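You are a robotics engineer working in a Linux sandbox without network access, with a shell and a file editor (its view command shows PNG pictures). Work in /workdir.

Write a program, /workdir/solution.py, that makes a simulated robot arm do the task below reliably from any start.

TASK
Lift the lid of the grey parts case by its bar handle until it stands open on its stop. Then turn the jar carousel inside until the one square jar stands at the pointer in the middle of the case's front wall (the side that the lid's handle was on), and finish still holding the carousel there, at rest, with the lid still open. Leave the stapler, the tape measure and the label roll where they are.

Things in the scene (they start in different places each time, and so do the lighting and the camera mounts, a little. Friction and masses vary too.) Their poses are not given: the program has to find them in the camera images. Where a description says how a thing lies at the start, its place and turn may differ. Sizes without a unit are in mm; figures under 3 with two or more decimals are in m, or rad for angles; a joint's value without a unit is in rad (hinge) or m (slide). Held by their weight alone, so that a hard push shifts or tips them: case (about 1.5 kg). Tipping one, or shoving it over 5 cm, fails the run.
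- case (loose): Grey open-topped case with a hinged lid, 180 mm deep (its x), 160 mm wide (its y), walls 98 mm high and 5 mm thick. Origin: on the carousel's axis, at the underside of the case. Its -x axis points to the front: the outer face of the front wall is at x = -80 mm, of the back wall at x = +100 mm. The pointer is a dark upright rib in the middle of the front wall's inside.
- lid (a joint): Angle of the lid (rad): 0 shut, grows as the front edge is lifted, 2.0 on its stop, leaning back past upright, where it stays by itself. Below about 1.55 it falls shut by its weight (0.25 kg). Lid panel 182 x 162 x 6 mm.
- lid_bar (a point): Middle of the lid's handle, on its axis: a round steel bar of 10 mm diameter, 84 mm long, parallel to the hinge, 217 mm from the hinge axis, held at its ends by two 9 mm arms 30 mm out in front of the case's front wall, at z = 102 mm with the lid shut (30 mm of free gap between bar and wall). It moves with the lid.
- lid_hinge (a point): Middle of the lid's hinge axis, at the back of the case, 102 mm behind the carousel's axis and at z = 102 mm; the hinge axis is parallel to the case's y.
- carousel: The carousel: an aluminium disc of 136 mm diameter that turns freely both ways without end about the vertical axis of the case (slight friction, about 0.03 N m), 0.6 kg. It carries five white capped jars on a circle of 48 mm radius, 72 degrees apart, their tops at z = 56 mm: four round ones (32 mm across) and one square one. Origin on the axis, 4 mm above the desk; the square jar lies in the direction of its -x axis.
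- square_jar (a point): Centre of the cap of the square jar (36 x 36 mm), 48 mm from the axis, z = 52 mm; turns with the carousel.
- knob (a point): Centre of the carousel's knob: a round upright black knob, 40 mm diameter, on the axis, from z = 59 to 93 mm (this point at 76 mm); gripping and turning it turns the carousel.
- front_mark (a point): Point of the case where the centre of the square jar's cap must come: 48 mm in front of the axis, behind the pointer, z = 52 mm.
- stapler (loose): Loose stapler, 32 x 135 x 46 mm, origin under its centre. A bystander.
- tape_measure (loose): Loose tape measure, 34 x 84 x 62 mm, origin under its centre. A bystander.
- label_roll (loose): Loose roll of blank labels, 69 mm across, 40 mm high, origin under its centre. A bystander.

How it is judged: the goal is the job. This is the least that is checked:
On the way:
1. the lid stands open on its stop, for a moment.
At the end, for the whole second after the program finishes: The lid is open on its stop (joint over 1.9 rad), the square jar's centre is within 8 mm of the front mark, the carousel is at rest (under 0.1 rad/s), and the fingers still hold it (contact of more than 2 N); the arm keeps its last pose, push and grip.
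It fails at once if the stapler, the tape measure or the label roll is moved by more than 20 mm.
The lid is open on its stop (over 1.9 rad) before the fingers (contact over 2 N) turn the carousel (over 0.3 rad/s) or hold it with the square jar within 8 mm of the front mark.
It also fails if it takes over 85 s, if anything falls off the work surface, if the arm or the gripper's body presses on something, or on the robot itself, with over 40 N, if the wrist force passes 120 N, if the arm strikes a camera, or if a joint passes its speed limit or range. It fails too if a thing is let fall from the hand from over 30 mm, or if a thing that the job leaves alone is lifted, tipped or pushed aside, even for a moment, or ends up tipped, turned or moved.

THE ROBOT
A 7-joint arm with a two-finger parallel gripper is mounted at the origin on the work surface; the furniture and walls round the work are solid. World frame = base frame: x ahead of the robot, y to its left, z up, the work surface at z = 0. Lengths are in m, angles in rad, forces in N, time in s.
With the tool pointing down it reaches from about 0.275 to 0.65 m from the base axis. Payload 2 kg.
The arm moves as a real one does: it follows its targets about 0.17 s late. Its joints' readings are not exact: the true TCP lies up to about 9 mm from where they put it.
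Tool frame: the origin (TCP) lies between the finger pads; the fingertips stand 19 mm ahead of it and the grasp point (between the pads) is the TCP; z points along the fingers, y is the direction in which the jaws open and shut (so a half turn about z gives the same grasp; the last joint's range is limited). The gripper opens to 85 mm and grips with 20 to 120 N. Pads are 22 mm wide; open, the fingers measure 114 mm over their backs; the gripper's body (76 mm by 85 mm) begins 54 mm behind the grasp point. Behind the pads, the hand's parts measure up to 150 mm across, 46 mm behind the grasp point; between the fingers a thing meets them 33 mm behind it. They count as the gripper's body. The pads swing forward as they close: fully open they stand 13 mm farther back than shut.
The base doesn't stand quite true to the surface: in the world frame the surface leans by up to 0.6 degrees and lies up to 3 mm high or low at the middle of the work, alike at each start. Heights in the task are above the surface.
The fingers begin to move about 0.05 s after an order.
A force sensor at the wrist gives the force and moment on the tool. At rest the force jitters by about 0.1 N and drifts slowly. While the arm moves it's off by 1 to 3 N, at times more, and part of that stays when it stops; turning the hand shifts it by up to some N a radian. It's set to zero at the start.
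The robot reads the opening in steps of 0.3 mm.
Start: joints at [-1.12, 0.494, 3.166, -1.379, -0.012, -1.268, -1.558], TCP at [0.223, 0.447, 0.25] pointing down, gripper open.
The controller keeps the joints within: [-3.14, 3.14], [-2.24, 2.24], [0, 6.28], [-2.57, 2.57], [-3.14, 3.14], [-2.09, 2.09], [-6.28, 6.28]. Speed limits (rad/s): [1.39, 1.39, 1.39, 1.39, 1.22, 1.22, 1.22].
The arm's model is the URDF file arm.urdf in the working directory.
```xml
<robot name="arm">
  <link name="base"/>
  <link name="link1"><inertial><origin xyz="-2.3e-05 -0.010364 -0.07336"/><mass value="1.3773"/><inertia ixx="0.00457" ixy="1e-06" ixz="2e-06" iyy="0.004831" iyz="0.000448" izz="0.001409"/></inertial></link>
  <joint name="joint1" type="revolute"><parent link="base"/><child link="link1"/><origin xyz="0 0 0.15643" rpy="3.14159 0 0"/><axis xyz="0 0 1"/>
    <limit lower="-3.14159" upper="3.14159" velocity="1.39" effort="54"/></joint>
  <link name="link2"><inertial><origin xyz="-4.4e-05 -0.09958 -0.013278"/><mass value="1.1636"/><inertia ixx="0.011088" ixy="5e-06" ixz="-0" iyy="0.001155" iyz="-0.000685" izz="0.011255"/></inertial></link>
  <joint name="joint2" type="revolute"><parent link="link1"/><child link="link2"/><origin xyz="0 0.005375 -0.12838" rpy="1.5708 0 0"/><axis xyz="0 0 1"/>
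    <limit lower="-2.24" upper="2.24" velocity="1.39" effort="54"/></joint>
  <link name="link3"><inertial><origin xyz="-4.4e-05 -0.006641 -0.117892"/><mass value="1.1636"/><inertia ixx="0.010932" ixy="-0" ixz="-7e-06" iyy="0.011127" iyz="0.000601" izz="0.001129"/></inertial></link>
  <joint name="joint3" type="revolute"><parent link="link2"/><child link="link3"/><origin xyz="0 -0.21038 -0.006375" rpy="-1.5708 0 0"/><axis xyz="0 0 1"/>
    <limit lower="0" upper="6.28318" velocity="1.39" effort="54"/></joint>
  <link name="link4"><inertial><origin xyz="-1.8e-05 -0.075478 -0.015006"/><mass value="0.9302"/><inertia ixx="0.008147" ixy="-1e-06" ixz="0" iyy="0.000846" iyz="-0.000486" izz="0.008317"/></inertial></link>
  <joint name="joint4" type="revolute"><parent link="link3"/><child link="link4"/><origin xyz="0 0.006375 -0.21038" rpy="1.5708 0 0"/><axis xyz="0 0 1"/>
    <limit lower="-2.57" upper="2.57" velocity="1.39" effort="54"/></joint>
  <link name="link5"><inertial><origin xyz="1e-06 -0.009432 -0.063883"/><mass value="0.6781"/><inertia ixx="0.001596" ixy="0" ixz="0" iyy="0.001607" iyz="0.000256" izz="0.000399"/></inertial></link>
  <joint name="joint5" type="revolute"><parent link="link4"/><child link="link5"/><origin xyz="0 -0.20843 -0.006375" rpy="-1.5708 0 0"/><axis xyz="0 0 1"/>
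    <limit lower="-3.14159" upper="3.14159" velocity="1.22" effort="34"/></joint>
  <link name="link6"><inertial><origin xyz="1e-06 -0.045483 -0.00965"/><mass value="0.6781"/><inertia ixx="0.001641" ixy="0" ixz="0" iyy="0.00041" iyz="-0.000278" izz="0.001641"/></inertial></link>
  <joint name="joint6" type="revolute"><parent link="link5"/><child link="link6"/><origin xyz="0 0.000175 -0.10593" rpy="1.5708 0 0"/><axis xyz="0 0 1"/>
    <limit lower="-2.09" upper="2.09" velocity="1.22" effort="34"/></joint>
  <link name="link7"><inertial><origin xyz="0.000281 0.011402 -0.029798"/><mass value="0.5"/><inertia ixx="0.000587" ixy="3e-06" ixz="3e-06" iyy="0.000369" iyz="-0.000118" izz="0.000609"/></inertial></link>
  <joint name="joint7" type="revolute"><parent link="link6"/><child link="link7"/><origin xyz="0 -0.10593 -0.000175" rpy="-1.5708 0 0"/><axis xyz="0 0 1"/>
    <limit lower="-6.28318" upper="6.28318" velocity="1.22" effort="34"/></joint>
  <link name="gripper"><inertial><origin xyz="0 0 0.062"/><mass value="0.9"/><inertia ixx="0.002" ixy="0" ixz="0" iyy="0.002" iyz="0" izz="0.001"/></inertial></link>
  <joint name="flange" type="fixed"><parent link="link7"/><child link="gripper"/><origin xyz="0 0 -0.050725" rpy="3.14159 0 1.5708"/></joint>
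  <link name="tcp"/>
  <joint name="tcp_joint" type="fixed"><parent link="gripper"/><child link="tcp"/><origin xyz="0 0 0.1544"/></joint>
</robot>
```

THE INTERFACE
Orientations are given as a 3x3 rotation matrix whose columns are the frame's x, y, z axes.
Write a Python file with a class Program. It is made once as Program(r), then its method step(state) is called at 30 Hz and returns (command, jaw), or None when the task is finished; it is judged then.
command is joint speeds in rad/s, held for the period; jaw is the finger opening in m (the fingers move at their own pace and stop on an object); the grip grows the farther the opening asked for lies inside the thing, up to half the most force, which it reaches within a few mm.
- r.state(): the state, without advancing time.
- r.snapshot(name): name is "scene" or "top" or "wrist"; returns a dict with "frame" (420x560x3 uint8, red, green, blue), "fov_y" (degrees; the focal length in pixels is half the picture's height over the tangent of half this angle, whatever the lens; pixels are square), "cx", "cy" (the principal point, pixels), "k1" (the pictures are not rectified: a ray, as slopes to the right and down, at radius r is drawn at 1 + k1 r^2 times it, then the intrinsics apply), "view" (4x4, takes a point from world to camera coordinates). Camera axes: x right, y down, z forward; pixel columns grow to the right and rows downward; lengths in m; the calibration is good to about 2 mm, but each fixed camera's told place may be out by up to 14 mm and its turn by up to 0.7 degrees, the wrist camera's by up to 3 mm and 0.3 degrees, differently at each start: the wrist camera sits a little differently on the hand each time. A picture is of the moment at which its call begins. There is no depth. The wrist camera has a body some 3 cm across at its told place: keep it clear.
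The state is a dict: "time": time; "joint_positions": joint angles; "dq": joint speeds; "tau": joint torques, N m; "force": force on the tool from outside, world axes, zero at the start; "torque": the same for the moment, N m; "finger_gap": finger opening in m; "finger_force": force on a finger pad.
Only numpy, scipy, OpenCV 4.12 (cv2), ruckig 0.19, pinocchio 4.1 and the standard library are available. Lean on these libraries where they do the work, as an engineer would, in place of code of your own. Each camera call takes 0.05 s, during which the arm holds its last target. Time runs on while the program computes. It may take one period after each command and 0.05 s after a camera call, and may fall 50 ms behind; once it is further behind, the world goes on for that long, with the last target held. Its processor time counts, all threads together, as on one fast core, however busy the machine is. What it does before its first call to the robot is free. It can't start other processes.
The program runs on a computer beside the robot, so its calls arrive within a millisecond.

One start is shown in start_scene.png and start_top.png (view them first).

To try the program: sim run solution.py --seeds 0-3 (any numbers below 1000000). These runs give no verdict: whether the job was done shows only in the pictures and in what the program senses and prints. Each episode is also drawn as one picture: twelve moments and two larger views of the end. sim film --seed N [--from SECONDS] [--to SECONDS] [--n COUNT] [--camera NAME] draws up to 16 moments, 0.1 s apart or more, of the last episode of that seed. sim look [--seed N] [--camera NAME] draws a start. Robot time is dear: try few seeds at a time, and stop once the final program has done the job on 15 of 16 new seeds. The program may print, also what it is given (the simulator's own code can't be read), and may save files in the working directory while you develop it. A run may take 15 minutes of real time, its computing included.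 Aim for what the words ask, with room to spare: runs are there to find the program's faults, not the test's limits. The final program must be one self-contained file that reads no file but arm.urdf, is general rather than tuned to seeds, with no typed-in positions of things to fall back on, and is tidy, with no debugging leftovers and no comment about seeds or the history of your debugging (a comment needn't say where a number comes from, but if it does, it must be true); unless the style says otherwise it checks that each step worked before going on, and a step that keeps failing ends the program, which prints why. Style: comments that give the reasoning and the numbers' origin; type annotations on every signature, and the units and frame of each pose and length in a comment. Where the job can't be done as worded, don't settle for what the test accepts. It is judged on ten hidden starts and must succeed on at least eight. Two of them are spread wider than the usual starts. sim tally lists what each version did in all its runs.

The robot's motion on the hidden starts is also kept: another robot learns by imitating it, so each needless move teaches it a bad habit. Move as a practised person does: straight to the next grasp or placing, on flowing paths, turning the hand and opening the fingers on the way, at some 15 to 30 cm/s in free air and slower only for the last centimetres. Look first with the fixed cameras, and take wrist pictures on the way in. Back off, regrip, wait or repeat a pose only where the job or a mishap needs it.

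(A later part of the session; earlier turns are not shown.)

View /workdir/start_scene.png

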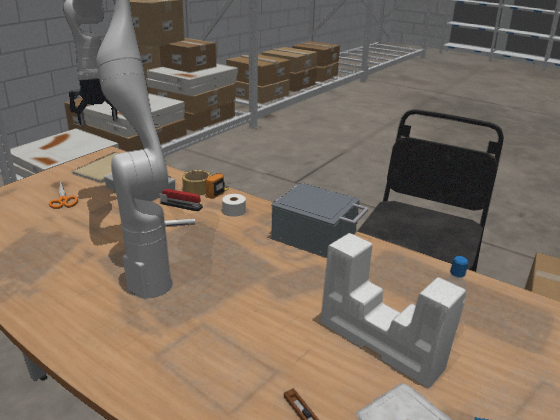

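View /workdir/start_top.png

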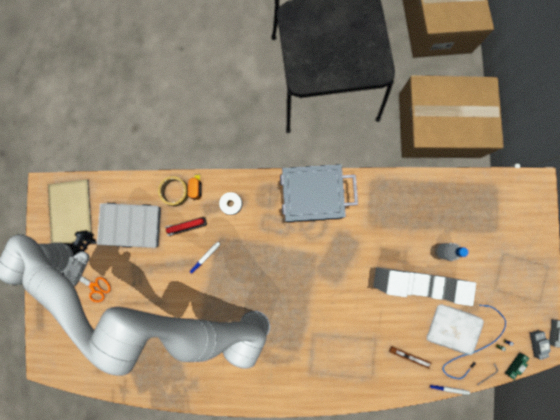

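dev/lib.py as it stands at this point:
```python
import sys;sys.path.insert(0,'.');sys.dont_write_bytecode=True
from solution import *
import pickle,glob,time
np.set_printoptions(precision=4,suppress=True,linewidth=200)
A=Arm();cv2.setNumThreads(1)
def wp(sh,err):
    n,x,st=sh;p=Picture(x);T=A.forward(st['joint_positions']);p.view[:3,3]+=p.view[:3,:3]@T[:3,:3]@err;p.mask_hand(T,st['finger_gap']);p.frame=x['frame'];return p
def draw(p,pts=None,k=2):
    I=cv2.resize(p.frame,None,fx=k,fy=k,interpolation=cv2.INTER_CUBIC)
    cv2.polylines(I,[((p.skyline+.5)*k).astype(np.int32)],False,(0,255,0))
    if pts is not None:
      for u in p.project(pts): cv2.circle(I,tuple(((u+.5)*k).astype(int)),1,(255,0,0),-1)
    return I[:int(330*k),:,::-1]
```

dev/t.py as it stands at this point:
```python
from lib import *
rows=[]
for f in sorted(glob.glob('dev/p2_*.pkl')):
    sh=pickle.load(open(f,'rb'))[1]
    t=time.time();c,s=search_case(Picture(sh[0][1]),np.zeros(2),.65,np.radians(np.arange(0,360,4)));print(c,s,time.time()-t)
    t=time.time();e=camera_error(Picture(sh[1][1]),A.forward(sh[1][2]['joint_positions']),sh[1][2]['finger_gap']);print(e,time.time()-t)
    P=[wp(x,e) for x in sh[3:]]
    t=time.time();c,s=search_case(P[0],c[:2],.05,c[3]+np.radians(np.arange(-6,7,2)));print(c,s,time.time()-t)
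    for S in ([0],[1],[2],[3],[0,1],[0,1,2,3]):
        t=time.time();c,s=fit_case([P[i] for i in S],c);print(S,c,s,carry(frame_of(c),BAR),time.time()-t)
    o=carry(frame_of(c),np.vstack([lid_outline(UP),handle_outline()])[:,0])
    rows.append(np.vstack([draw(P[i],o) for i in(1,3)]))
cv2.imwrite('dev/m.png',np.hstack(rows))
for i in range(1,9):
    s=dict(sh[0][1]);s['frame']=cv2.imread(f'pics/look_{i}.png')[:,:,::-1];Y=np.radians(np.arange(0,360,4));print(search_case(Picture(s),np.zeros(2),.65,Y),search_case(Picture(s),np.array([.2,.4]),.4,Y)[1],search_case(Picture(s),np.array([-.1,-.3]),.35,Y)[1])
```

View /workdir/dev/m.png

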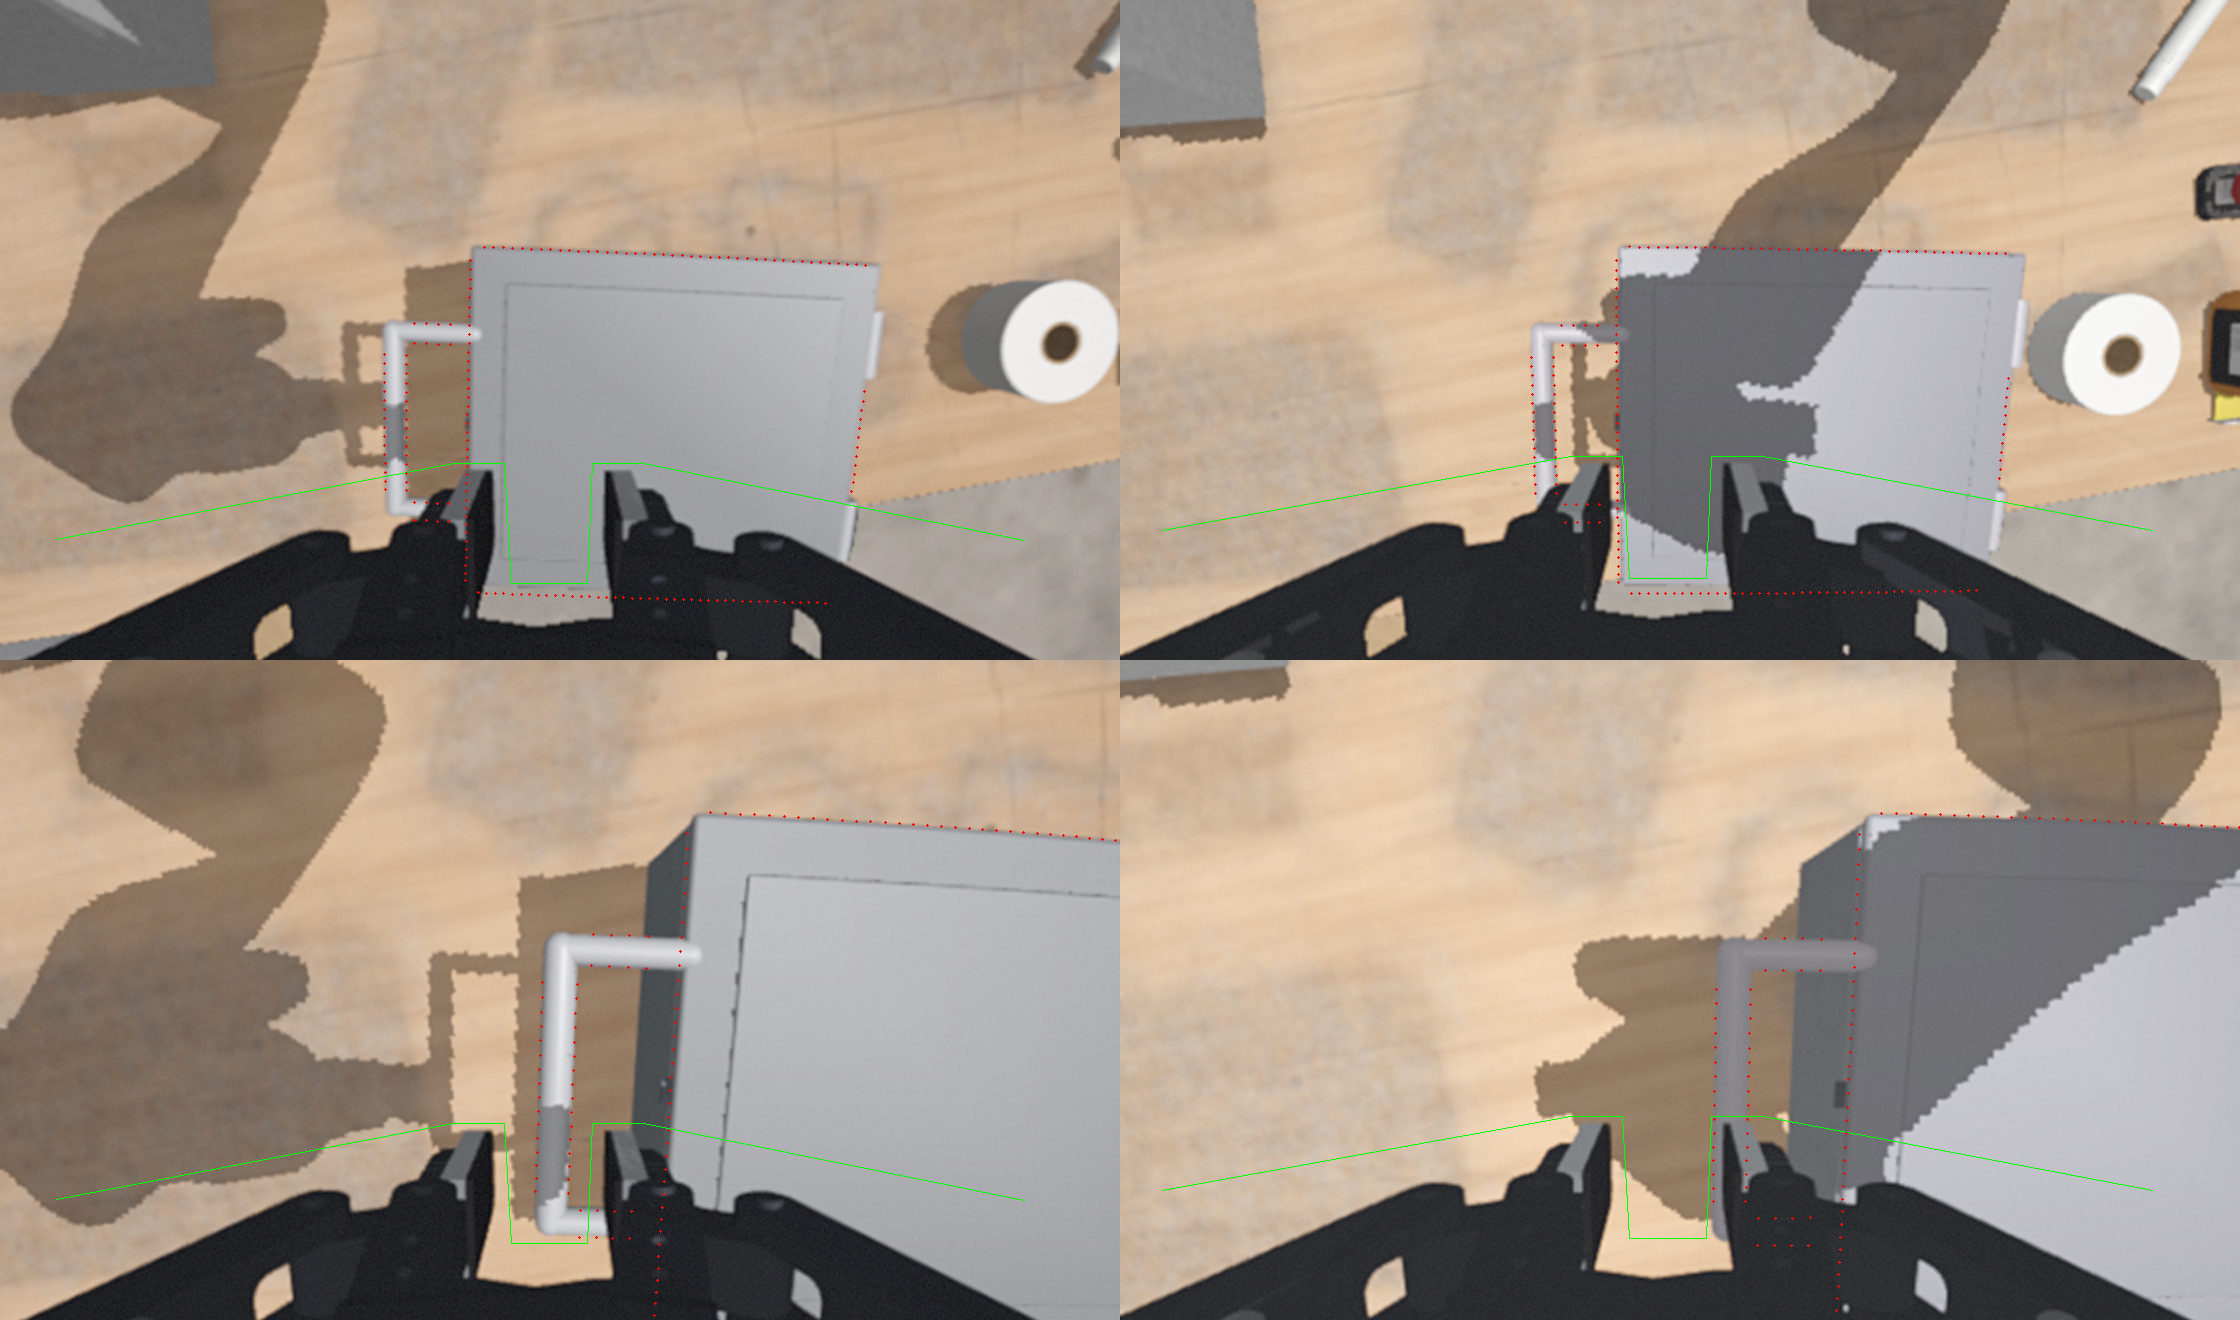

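```bash
cd /workdir; cat > dev/t.py <<'E'
from lib import *
for f in sorted(glob.glob('dev/p2_*.pkl')):
    sh=pickle.load(open(f,'rb'))[1]
    c,s=search_case(Picture(sh[0][1]),np.zeros(2),.65,np.radians(np.arange(60,90,4)))
    e=camera_error(Picture(sh[1][1]),A.forward(sh[1][2]['joint_positions']),sh[1][2]['finger_gap'])
    P=[wp(x,e) for x in sh[2:]]
    c,s=search_case(P[1],c[:2],.05,c[3]+np.radians(np.arange(-6,7,2)))
    c,s=fit_case(P[3:],c);c[4:]=0
    D=np.array([.01,.01,.01,.05,1e-7,1e-7])
    for S in ([1,2],[1,3],[2,3],[2,4],[0,1,2,3,4]):
        c,s=fit_outline([(P[i],P[i].warmth,handle_outline()) for i in S],c,D,.015,(8,3));print(S,c,s)
    E=dict(front=straight_edge((-.081,-.075),(-.081,.075),.105,(-1,0)),frontb=straight_edge((-.08,-.075),(-.08,.075),0,(-1,0)),back=straight_edge((.101,-.024),(.101,.024),.105,(1,0)),side=straight_edge((-.075,.081),(.095,.081),.105,(0,1)),
      bo=straight_edge((-.12,-.03),(-.12,.03),.102,(-1,0)),bi=straight_edge((-.11,-.03),(-.11,.03),.102,(1,0)),ao=straight_edge((-.106,.0465),(-.09,.0465),.102,(0,1)),ai=straight_edge((-.106,.0375),(-.09,.0375),.102,(0,-1)),fi=straight_edge((-.106,-.0375),(-.09,-.0375),.102,(0,1)))
    for p in P:
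        r=''
        for k,o in E.items():
            w=carry(frame_of(c),o);seen,fd,ed,out=find_edges(p,p.warmth,w,8,.015)
            r+=' %s %5.2f'%(k,np.median(((ed-p.project(w[:,0]))*out).sum(1)[fd]) if fd.any() else np.nan)
        print(np.linalg.inv(p.view@frame_of(c))[:3,3],r)
E
python dev/t.py
```

```text
[1, 2] [ 0.4072 -0.1813  0.0017  1.3512 -0.     -0.    ] 1.0
[1, 3] [ 0.4077 -0.1815  0.0016  1.3555 -0.      0.    ] 0.9036144578313253
[2, 3] [ 0.4081 -0.1816  0.0007  1.3542 -0.      0.    ] 1.0
[2, 4] [ 0.4085 -0.182  -0.0001  1.3546 -0.      0.    ] 0.9743589743589743
[0, 1, 2, 3, 4] [ 0.4078 -0.1817  0.0012  1.3565  0.      0.    ] 0.8492462311557789
[0.1357 0.1415 0.4051]  front -1.75 frontb   nan back   nan side  4.88 bo  0.50 bi  0.25 ao  3.75 ai -3.50 fi  4.25
[0.0511 0.1044 0.4015]  front -2.00 frontb   nan back -2.25 side  5.50 bo  0.38 bi  0.25 ao  2.12 ai -2.25 fi   nan
[-0.0398  0.0695  0.3862]  front -0.75 frontb   nan back -2.25 side -0.50 bo -0.25 bi  0.00 ao  0.75 ai -0.25 fi   nan
[-0.1054  0.0478  0.3402]  front  2.50 frontb -1.25 back -2.25 side -2.25 bo  0.00 bi  0.50 ao -0.50 ai  1.00 fi  1.00
[-0.1145  0.0449  0.2857]  front  2.00 frontb -1.00 back   nan side -4.00 bo  0.25 bi  0.00 ao -1.25 ai  1.75 fi  0.75
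[1, 2] [ 0.3985 -0.1229  0.002   1.383  -0.     -0.    ] 1.0
[1, 3] [ 0.3987 -0.1231  0.0017  1.3857 -0.     -0.    ] 0.9295774647887324
[2, 3] [ 0.3993 -0.1231  0.0007  1.3857 -0.     -0.    ] 0.9710144927536232
[2, 4] [ 0.3994 -0.1233  0.      1.3856 -0.     -0.    ] 0.9310344827586207
[0, 1, 2, 3, 4] [ 0.3979 -0.1231  0.0017  1.3831 -0.     -0.    ] 0.8055555555555556
[0.1241 0.1331 0.4029]  front -1.75 frontb  6.25 back   nan side  3.25 bo  1.75 bi  0.00 ao  0.50 ai -0.75 fi  1.37
[0.0399 0.0989 0.4004]  front -2.00 frontb   nan back -2.37 side  2.75 bo  0.25 bi  0.25 ao  0.00 ai -0.25 fi   nan
[-0.0514  0.067   0.3865]  front -1.50 frontb  6.00 back -2.50 side -1.87 bo -0.50 bi -0.12 ao -1.25 ai  1.12 fi   nan
[-0.122   0.0466  0.3359]  front  1.00 frontb -0.50 back   nan side -4.25 bo -0.25 bi  0.25 ao -2.75 ai  2.75 fi   nan
[-0.1296  0.0447  0.2834]  front  1.25 frontb -0.25 back   nan side -6.75 bo  0.00 bi -0.25 ao -4.00 ai  3.88 fi   nan
```

```bash
cd /workdir; cat > dev/t.py <<'E'
from lib import *
E=dict(front=straight_edge((-.081,-.075),(-.081,.075),.105,(-1,0)),frontb=straight_edge((-.08,-.075),(-.08,.075),0,(-1,0)),back=straight_edge((.101,-.020),(.101,.020),.105,(1,0)),side=straight_edge((-.075,.081),(.095,.081),.105,(0,1)),sideb=straight_edge((-.075,.08),(.095,.08),0,(0,1)),
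      bo=straight_edge((-.12,-.03),(-.12,.03),.102,(-1,0)),bi=straight_edge((-.11,-.03),(-.11,.03),.102,(1,0)),ao=straight_edge((-.106,.0465),(-.09,.0465),.102,(0,1)),ai=straight_edge((-.106,.0375),(-.09,.0375),.102,(0,-1)),fi=straight_edge((-.106,-.0375),(-.09,-.0375),.102,(0,1)))
for f in sorted(glob.glob('dev/p2_*.pkl')):
  for tau in (0,.015,.03):
    sh=pickle.load(open(f,'rb'))[1]
    c,s=search_case(Picture(sh[0][1]),np.zeros(2),.65,np.radians(np.arange(60,90,4)))
    e=camera_error(Picture(sh[1][1]),A.forward(sh[1][2]['joint_positions']),sh[1][2]['finger_gap'])
    P=[wp(x,e) for x in sh[2:]]
    for p,x in zip(P,sh[2:]):
        q=x[2]['joint_positions'];p.view=p.view@A.forward(q)@np.linalg.inv(A.forward(q-tau*x[2]['dq']))
    c,s=search_case(P[1],c[:2],.05,c[3]+np.radians(np.arange(-6,7,2)))
    c,s=fit_case(P[3:],c);c[4:]=0
    D=np.array([.01,.01,.01,.05,1e-7,1e-7])
    c,s=fit_outline([(p,p.warmth,handle_outline()) for p in P],c,D,.015,(8,3));print(tau,c,s)
    for p in P:
        r='';eye=np.linalg.inv(p.view@frame_of(c))[:3,3]
        for k,o in E.items():
            w=carry(frame_of(c),o);seen,fd,ed,out=find_edges(p,p.warmth,w,8,.015)
            if k in('front','side','frontb','sideb','back') and ((eye-o[0,0])@(o[0,1]-o[0,0])>0)!=(k[-1]=='b'): fd[:]=0
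            r+=' %s %5.2f'%(k,np.median(((ed-p.project(w[:,0]))*out).sum(1)[fd]) if fd.any() else np.nan)
        print(eye,r)
E
python dev/t.py
```

```text
0 [ 0.4078 -0.1817  0.0012  1.3562  0.     -0.    ] 0.8492462311557789
[0.1356 0.1416 0.4051]  front -1.75 frontb   nan back   nan side   nan sideb  1.00 bo  0.75 bi  0.50 ao  3.75 ai -3.50 fi  4.25
[0.0511 0.1044 0.4015]  front -2.00 frontb   nan back -2.25 side   nan sideb -0.25 bo  0.38 bi  0.25 ao  2.13 ai -2.25 fi   nan
[-0.0398  0.0695  0.3862]  front -0.75 frontb   nan back -2.25 side -0.50 sideb   nan bo -0.25 bi  0.00 ao  0.75 ai -0.25 fi   nan
[-0.1054  0.0478  0.3401]  front   nan frontb -1.25 back -2.25 side -2.25 sideb   nan bo  0.00 bi  0.50 ao -0.50 ai  1.00 fi  1.00
[-0.1145  0.0449  0.2857]  front   nan frontb -1.00 back   nan side -4.00 sideb   nan bo  0.25 bi  0.00 ao -1.25 ai  1.75 fi  0.75
0.015 [ 0.4061 -0.1808 -0.0043  1.3635 -0.      0.    ] 0.7772277227722773
[0.1394 0.1402 0.4106]  front -2.00 frontb   nan back   nan side   nan sideb -1.00 bo  1.00 bi  0.00 ao  0.25 ai  0.00 fi -0.25
[0.0549 0.1036 0.4072]  front -3.00 frontb   nan back  2.50 side   nan sideb -1.00 bo  0.25 bi  0.75 ao  0.50 ai -0.50 fi   nan
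[-0.0363  0.0691  0.3927]  front -3.25 frontb   nan back  4.25 side -1.00 sideb   nan bo -1.50 bi  1.50 ao  0.25 ai  0.75 fi   nan
[-0.1046  0.0469  0.3478]  front   nan frontb -2.12 back  6.00 side -3.25 sideb   nan bo -0.25 bi  1.00 ao -1.75 ai  2.62 fi -3.25
[-0.1147  0.0439  0.2911]  front   nan frontb -1.25 back   nan side -5.25 sideb   nan bo  1.25 bi -0.50 ao -3.50 ai  4.00 fi -4.50
0.03 [ 0.4063 -0.1807 -0.0105  1.3657 -0.      0.    ] 0.4834123222748815
[0.1429 0.1416 0.4168]  front -2.00 frontb   nan back   nan side   nan sideb -1.25 bo  2.00 bi -0.50 ao -2.00 ai  2.38 fi -3.50
[0.0584 0.1053 0.4137]  front -3.75 frontb   nan back  7.25 side   nan sideb -0.12 bo  0.00 bi  1.13 ao  0.62 ai -0.25 fi   nan
[-0.0328  0.0706  0.3999]  front -5.63 frontb   nan back   nan side  1.00 sideb   nan bo -2.88 bi  3.25 ao  1.50 ai -0.25 fi   nan
[-0.1036  0.0477  0.3561]  front   nan frontb -3.50 back   nan side -0.75 sideb   nan bo -0.50 bi  2.00 ao -0.75 ai  2.00 fi -5.62
[-0.1148  0.0443  0.2973]  front   nan frontb -1.75 back   nan side -2.63 sideb   nan bo  1.75 bi -0.50 ao -2.50 ai  3.75 fi   nan
0 [ 0.398  -0.1231  0.0016  1.3827  0.     -0.    ] 0.7877094972067039
[0.1241 0.1333 0.4029]  front -1.50 frontb   nan back   nan side   nan sideb -1.00 bo  1.75 bi  0.00 ao  0.50 ai -0.75 fi  1.50
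[0.0398 0.0991 0.4005]  front -2.00 frontb   nan back -2.25 side   nan sideb -0.63 bo  0.25 bi  0.25 ao  0.00 ai -0.37 fi   nan
[-0.0514  0.0671  0.3866]  front -1.50 frontb   nan back -2.50 side -1.75 sideb   nan bo -0.50 bi -0.12 ao -1.25 ai  1.00 fi   nan
[-0.122   0.0467  0.336 ]  front   nan frontb -0.50 back   nan side -4.00 sideb   nan bo -0.25 bi  0.25 ao -2.75 ai  2.50 fi   nan
[-0.1296  0.0448  0.2835]  front   nan frontb -0.25 back   nan side -6.75 sideb   nan bo  0.00 bi -0.25 ao -3.75 ai  3.75 fi   nan
0.015 [ 0.3991 -0.1222 -0.0032  1.3906 -0.     -0.    ] 0.7374301675977654
[0.1273 0.1346 0.4077]  front -1.75 frontb   nan back   nan side   nan sideb -0.75 bo  2.00 bi  0.00 ao -0.25 ai  0.00 fi -0.50
[0.043  0.101  0.4056]  front -3.00 frontb   nan back  2.00 side   nan sideb  0.75 bo  0.00 bi  0.75 ao  1.25 ai -1.50 fi   nan
[-0.0484  0.0695  0.3924]  front -3.88 frontb   nan back  3.25 side  1.00 sideb   nan bo -2.00 bi  1.25 ao  1.37 ai -1.62 fi   nan
[-0.1218  0.0488  0.343 ]  front   nan frontb -1.00 back   nan side -1.25 sideb   nan bo  0.00 bi  0.50 ao  0.00 ai  0.25 fi   nan
[-0.1303  0.0467  0.2883]  front   nan frontb -0.25 back   nan side -2.50 sideb   nan bo  1.50 bi -1.25 ao -0.75 ai  1.12 fi   nan
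0.03 [ 0.3995 -0.1163 -0.0002  1.3956  0.      0.    ] 0.5786516853932584
[0.1255 0.1347 0.4047]  front -2.75 frontb   nan back   nan side   nan sideb -0.75 bo  0.75 bi  1.00 ao -0.50 ai  0.25 fi  0.00
[0.0412 0.1015 0.4028]  front -2.25 frontb   nan back -0.25 side   nan sideb  1.25 bo  0.25 bi  0.25 ao  2.25 ai -2.50 fi   nan
[-0.0503  0.0703  0.3903]  front -1.87 frontb   nan back  0.00 side  1.37 sideb   nan bo -0.25 bi -0.50 ao  2.75 ai -2.63 fi   nan
[-0.1265  0.049   0.3421]  front   nan frontb  3.50 back   nan side -2.25 sideb   nan bo  6.25 bi -6.00 ao  0.12 ai  0.12 fi   nan
[-0.1359  0.0467  0.2853]  front   nan frontb  6.75 back   nan side -4.75 sideb   nan bo   nan bi   nan ao -1.00 ai  1.00 fi   nan
```

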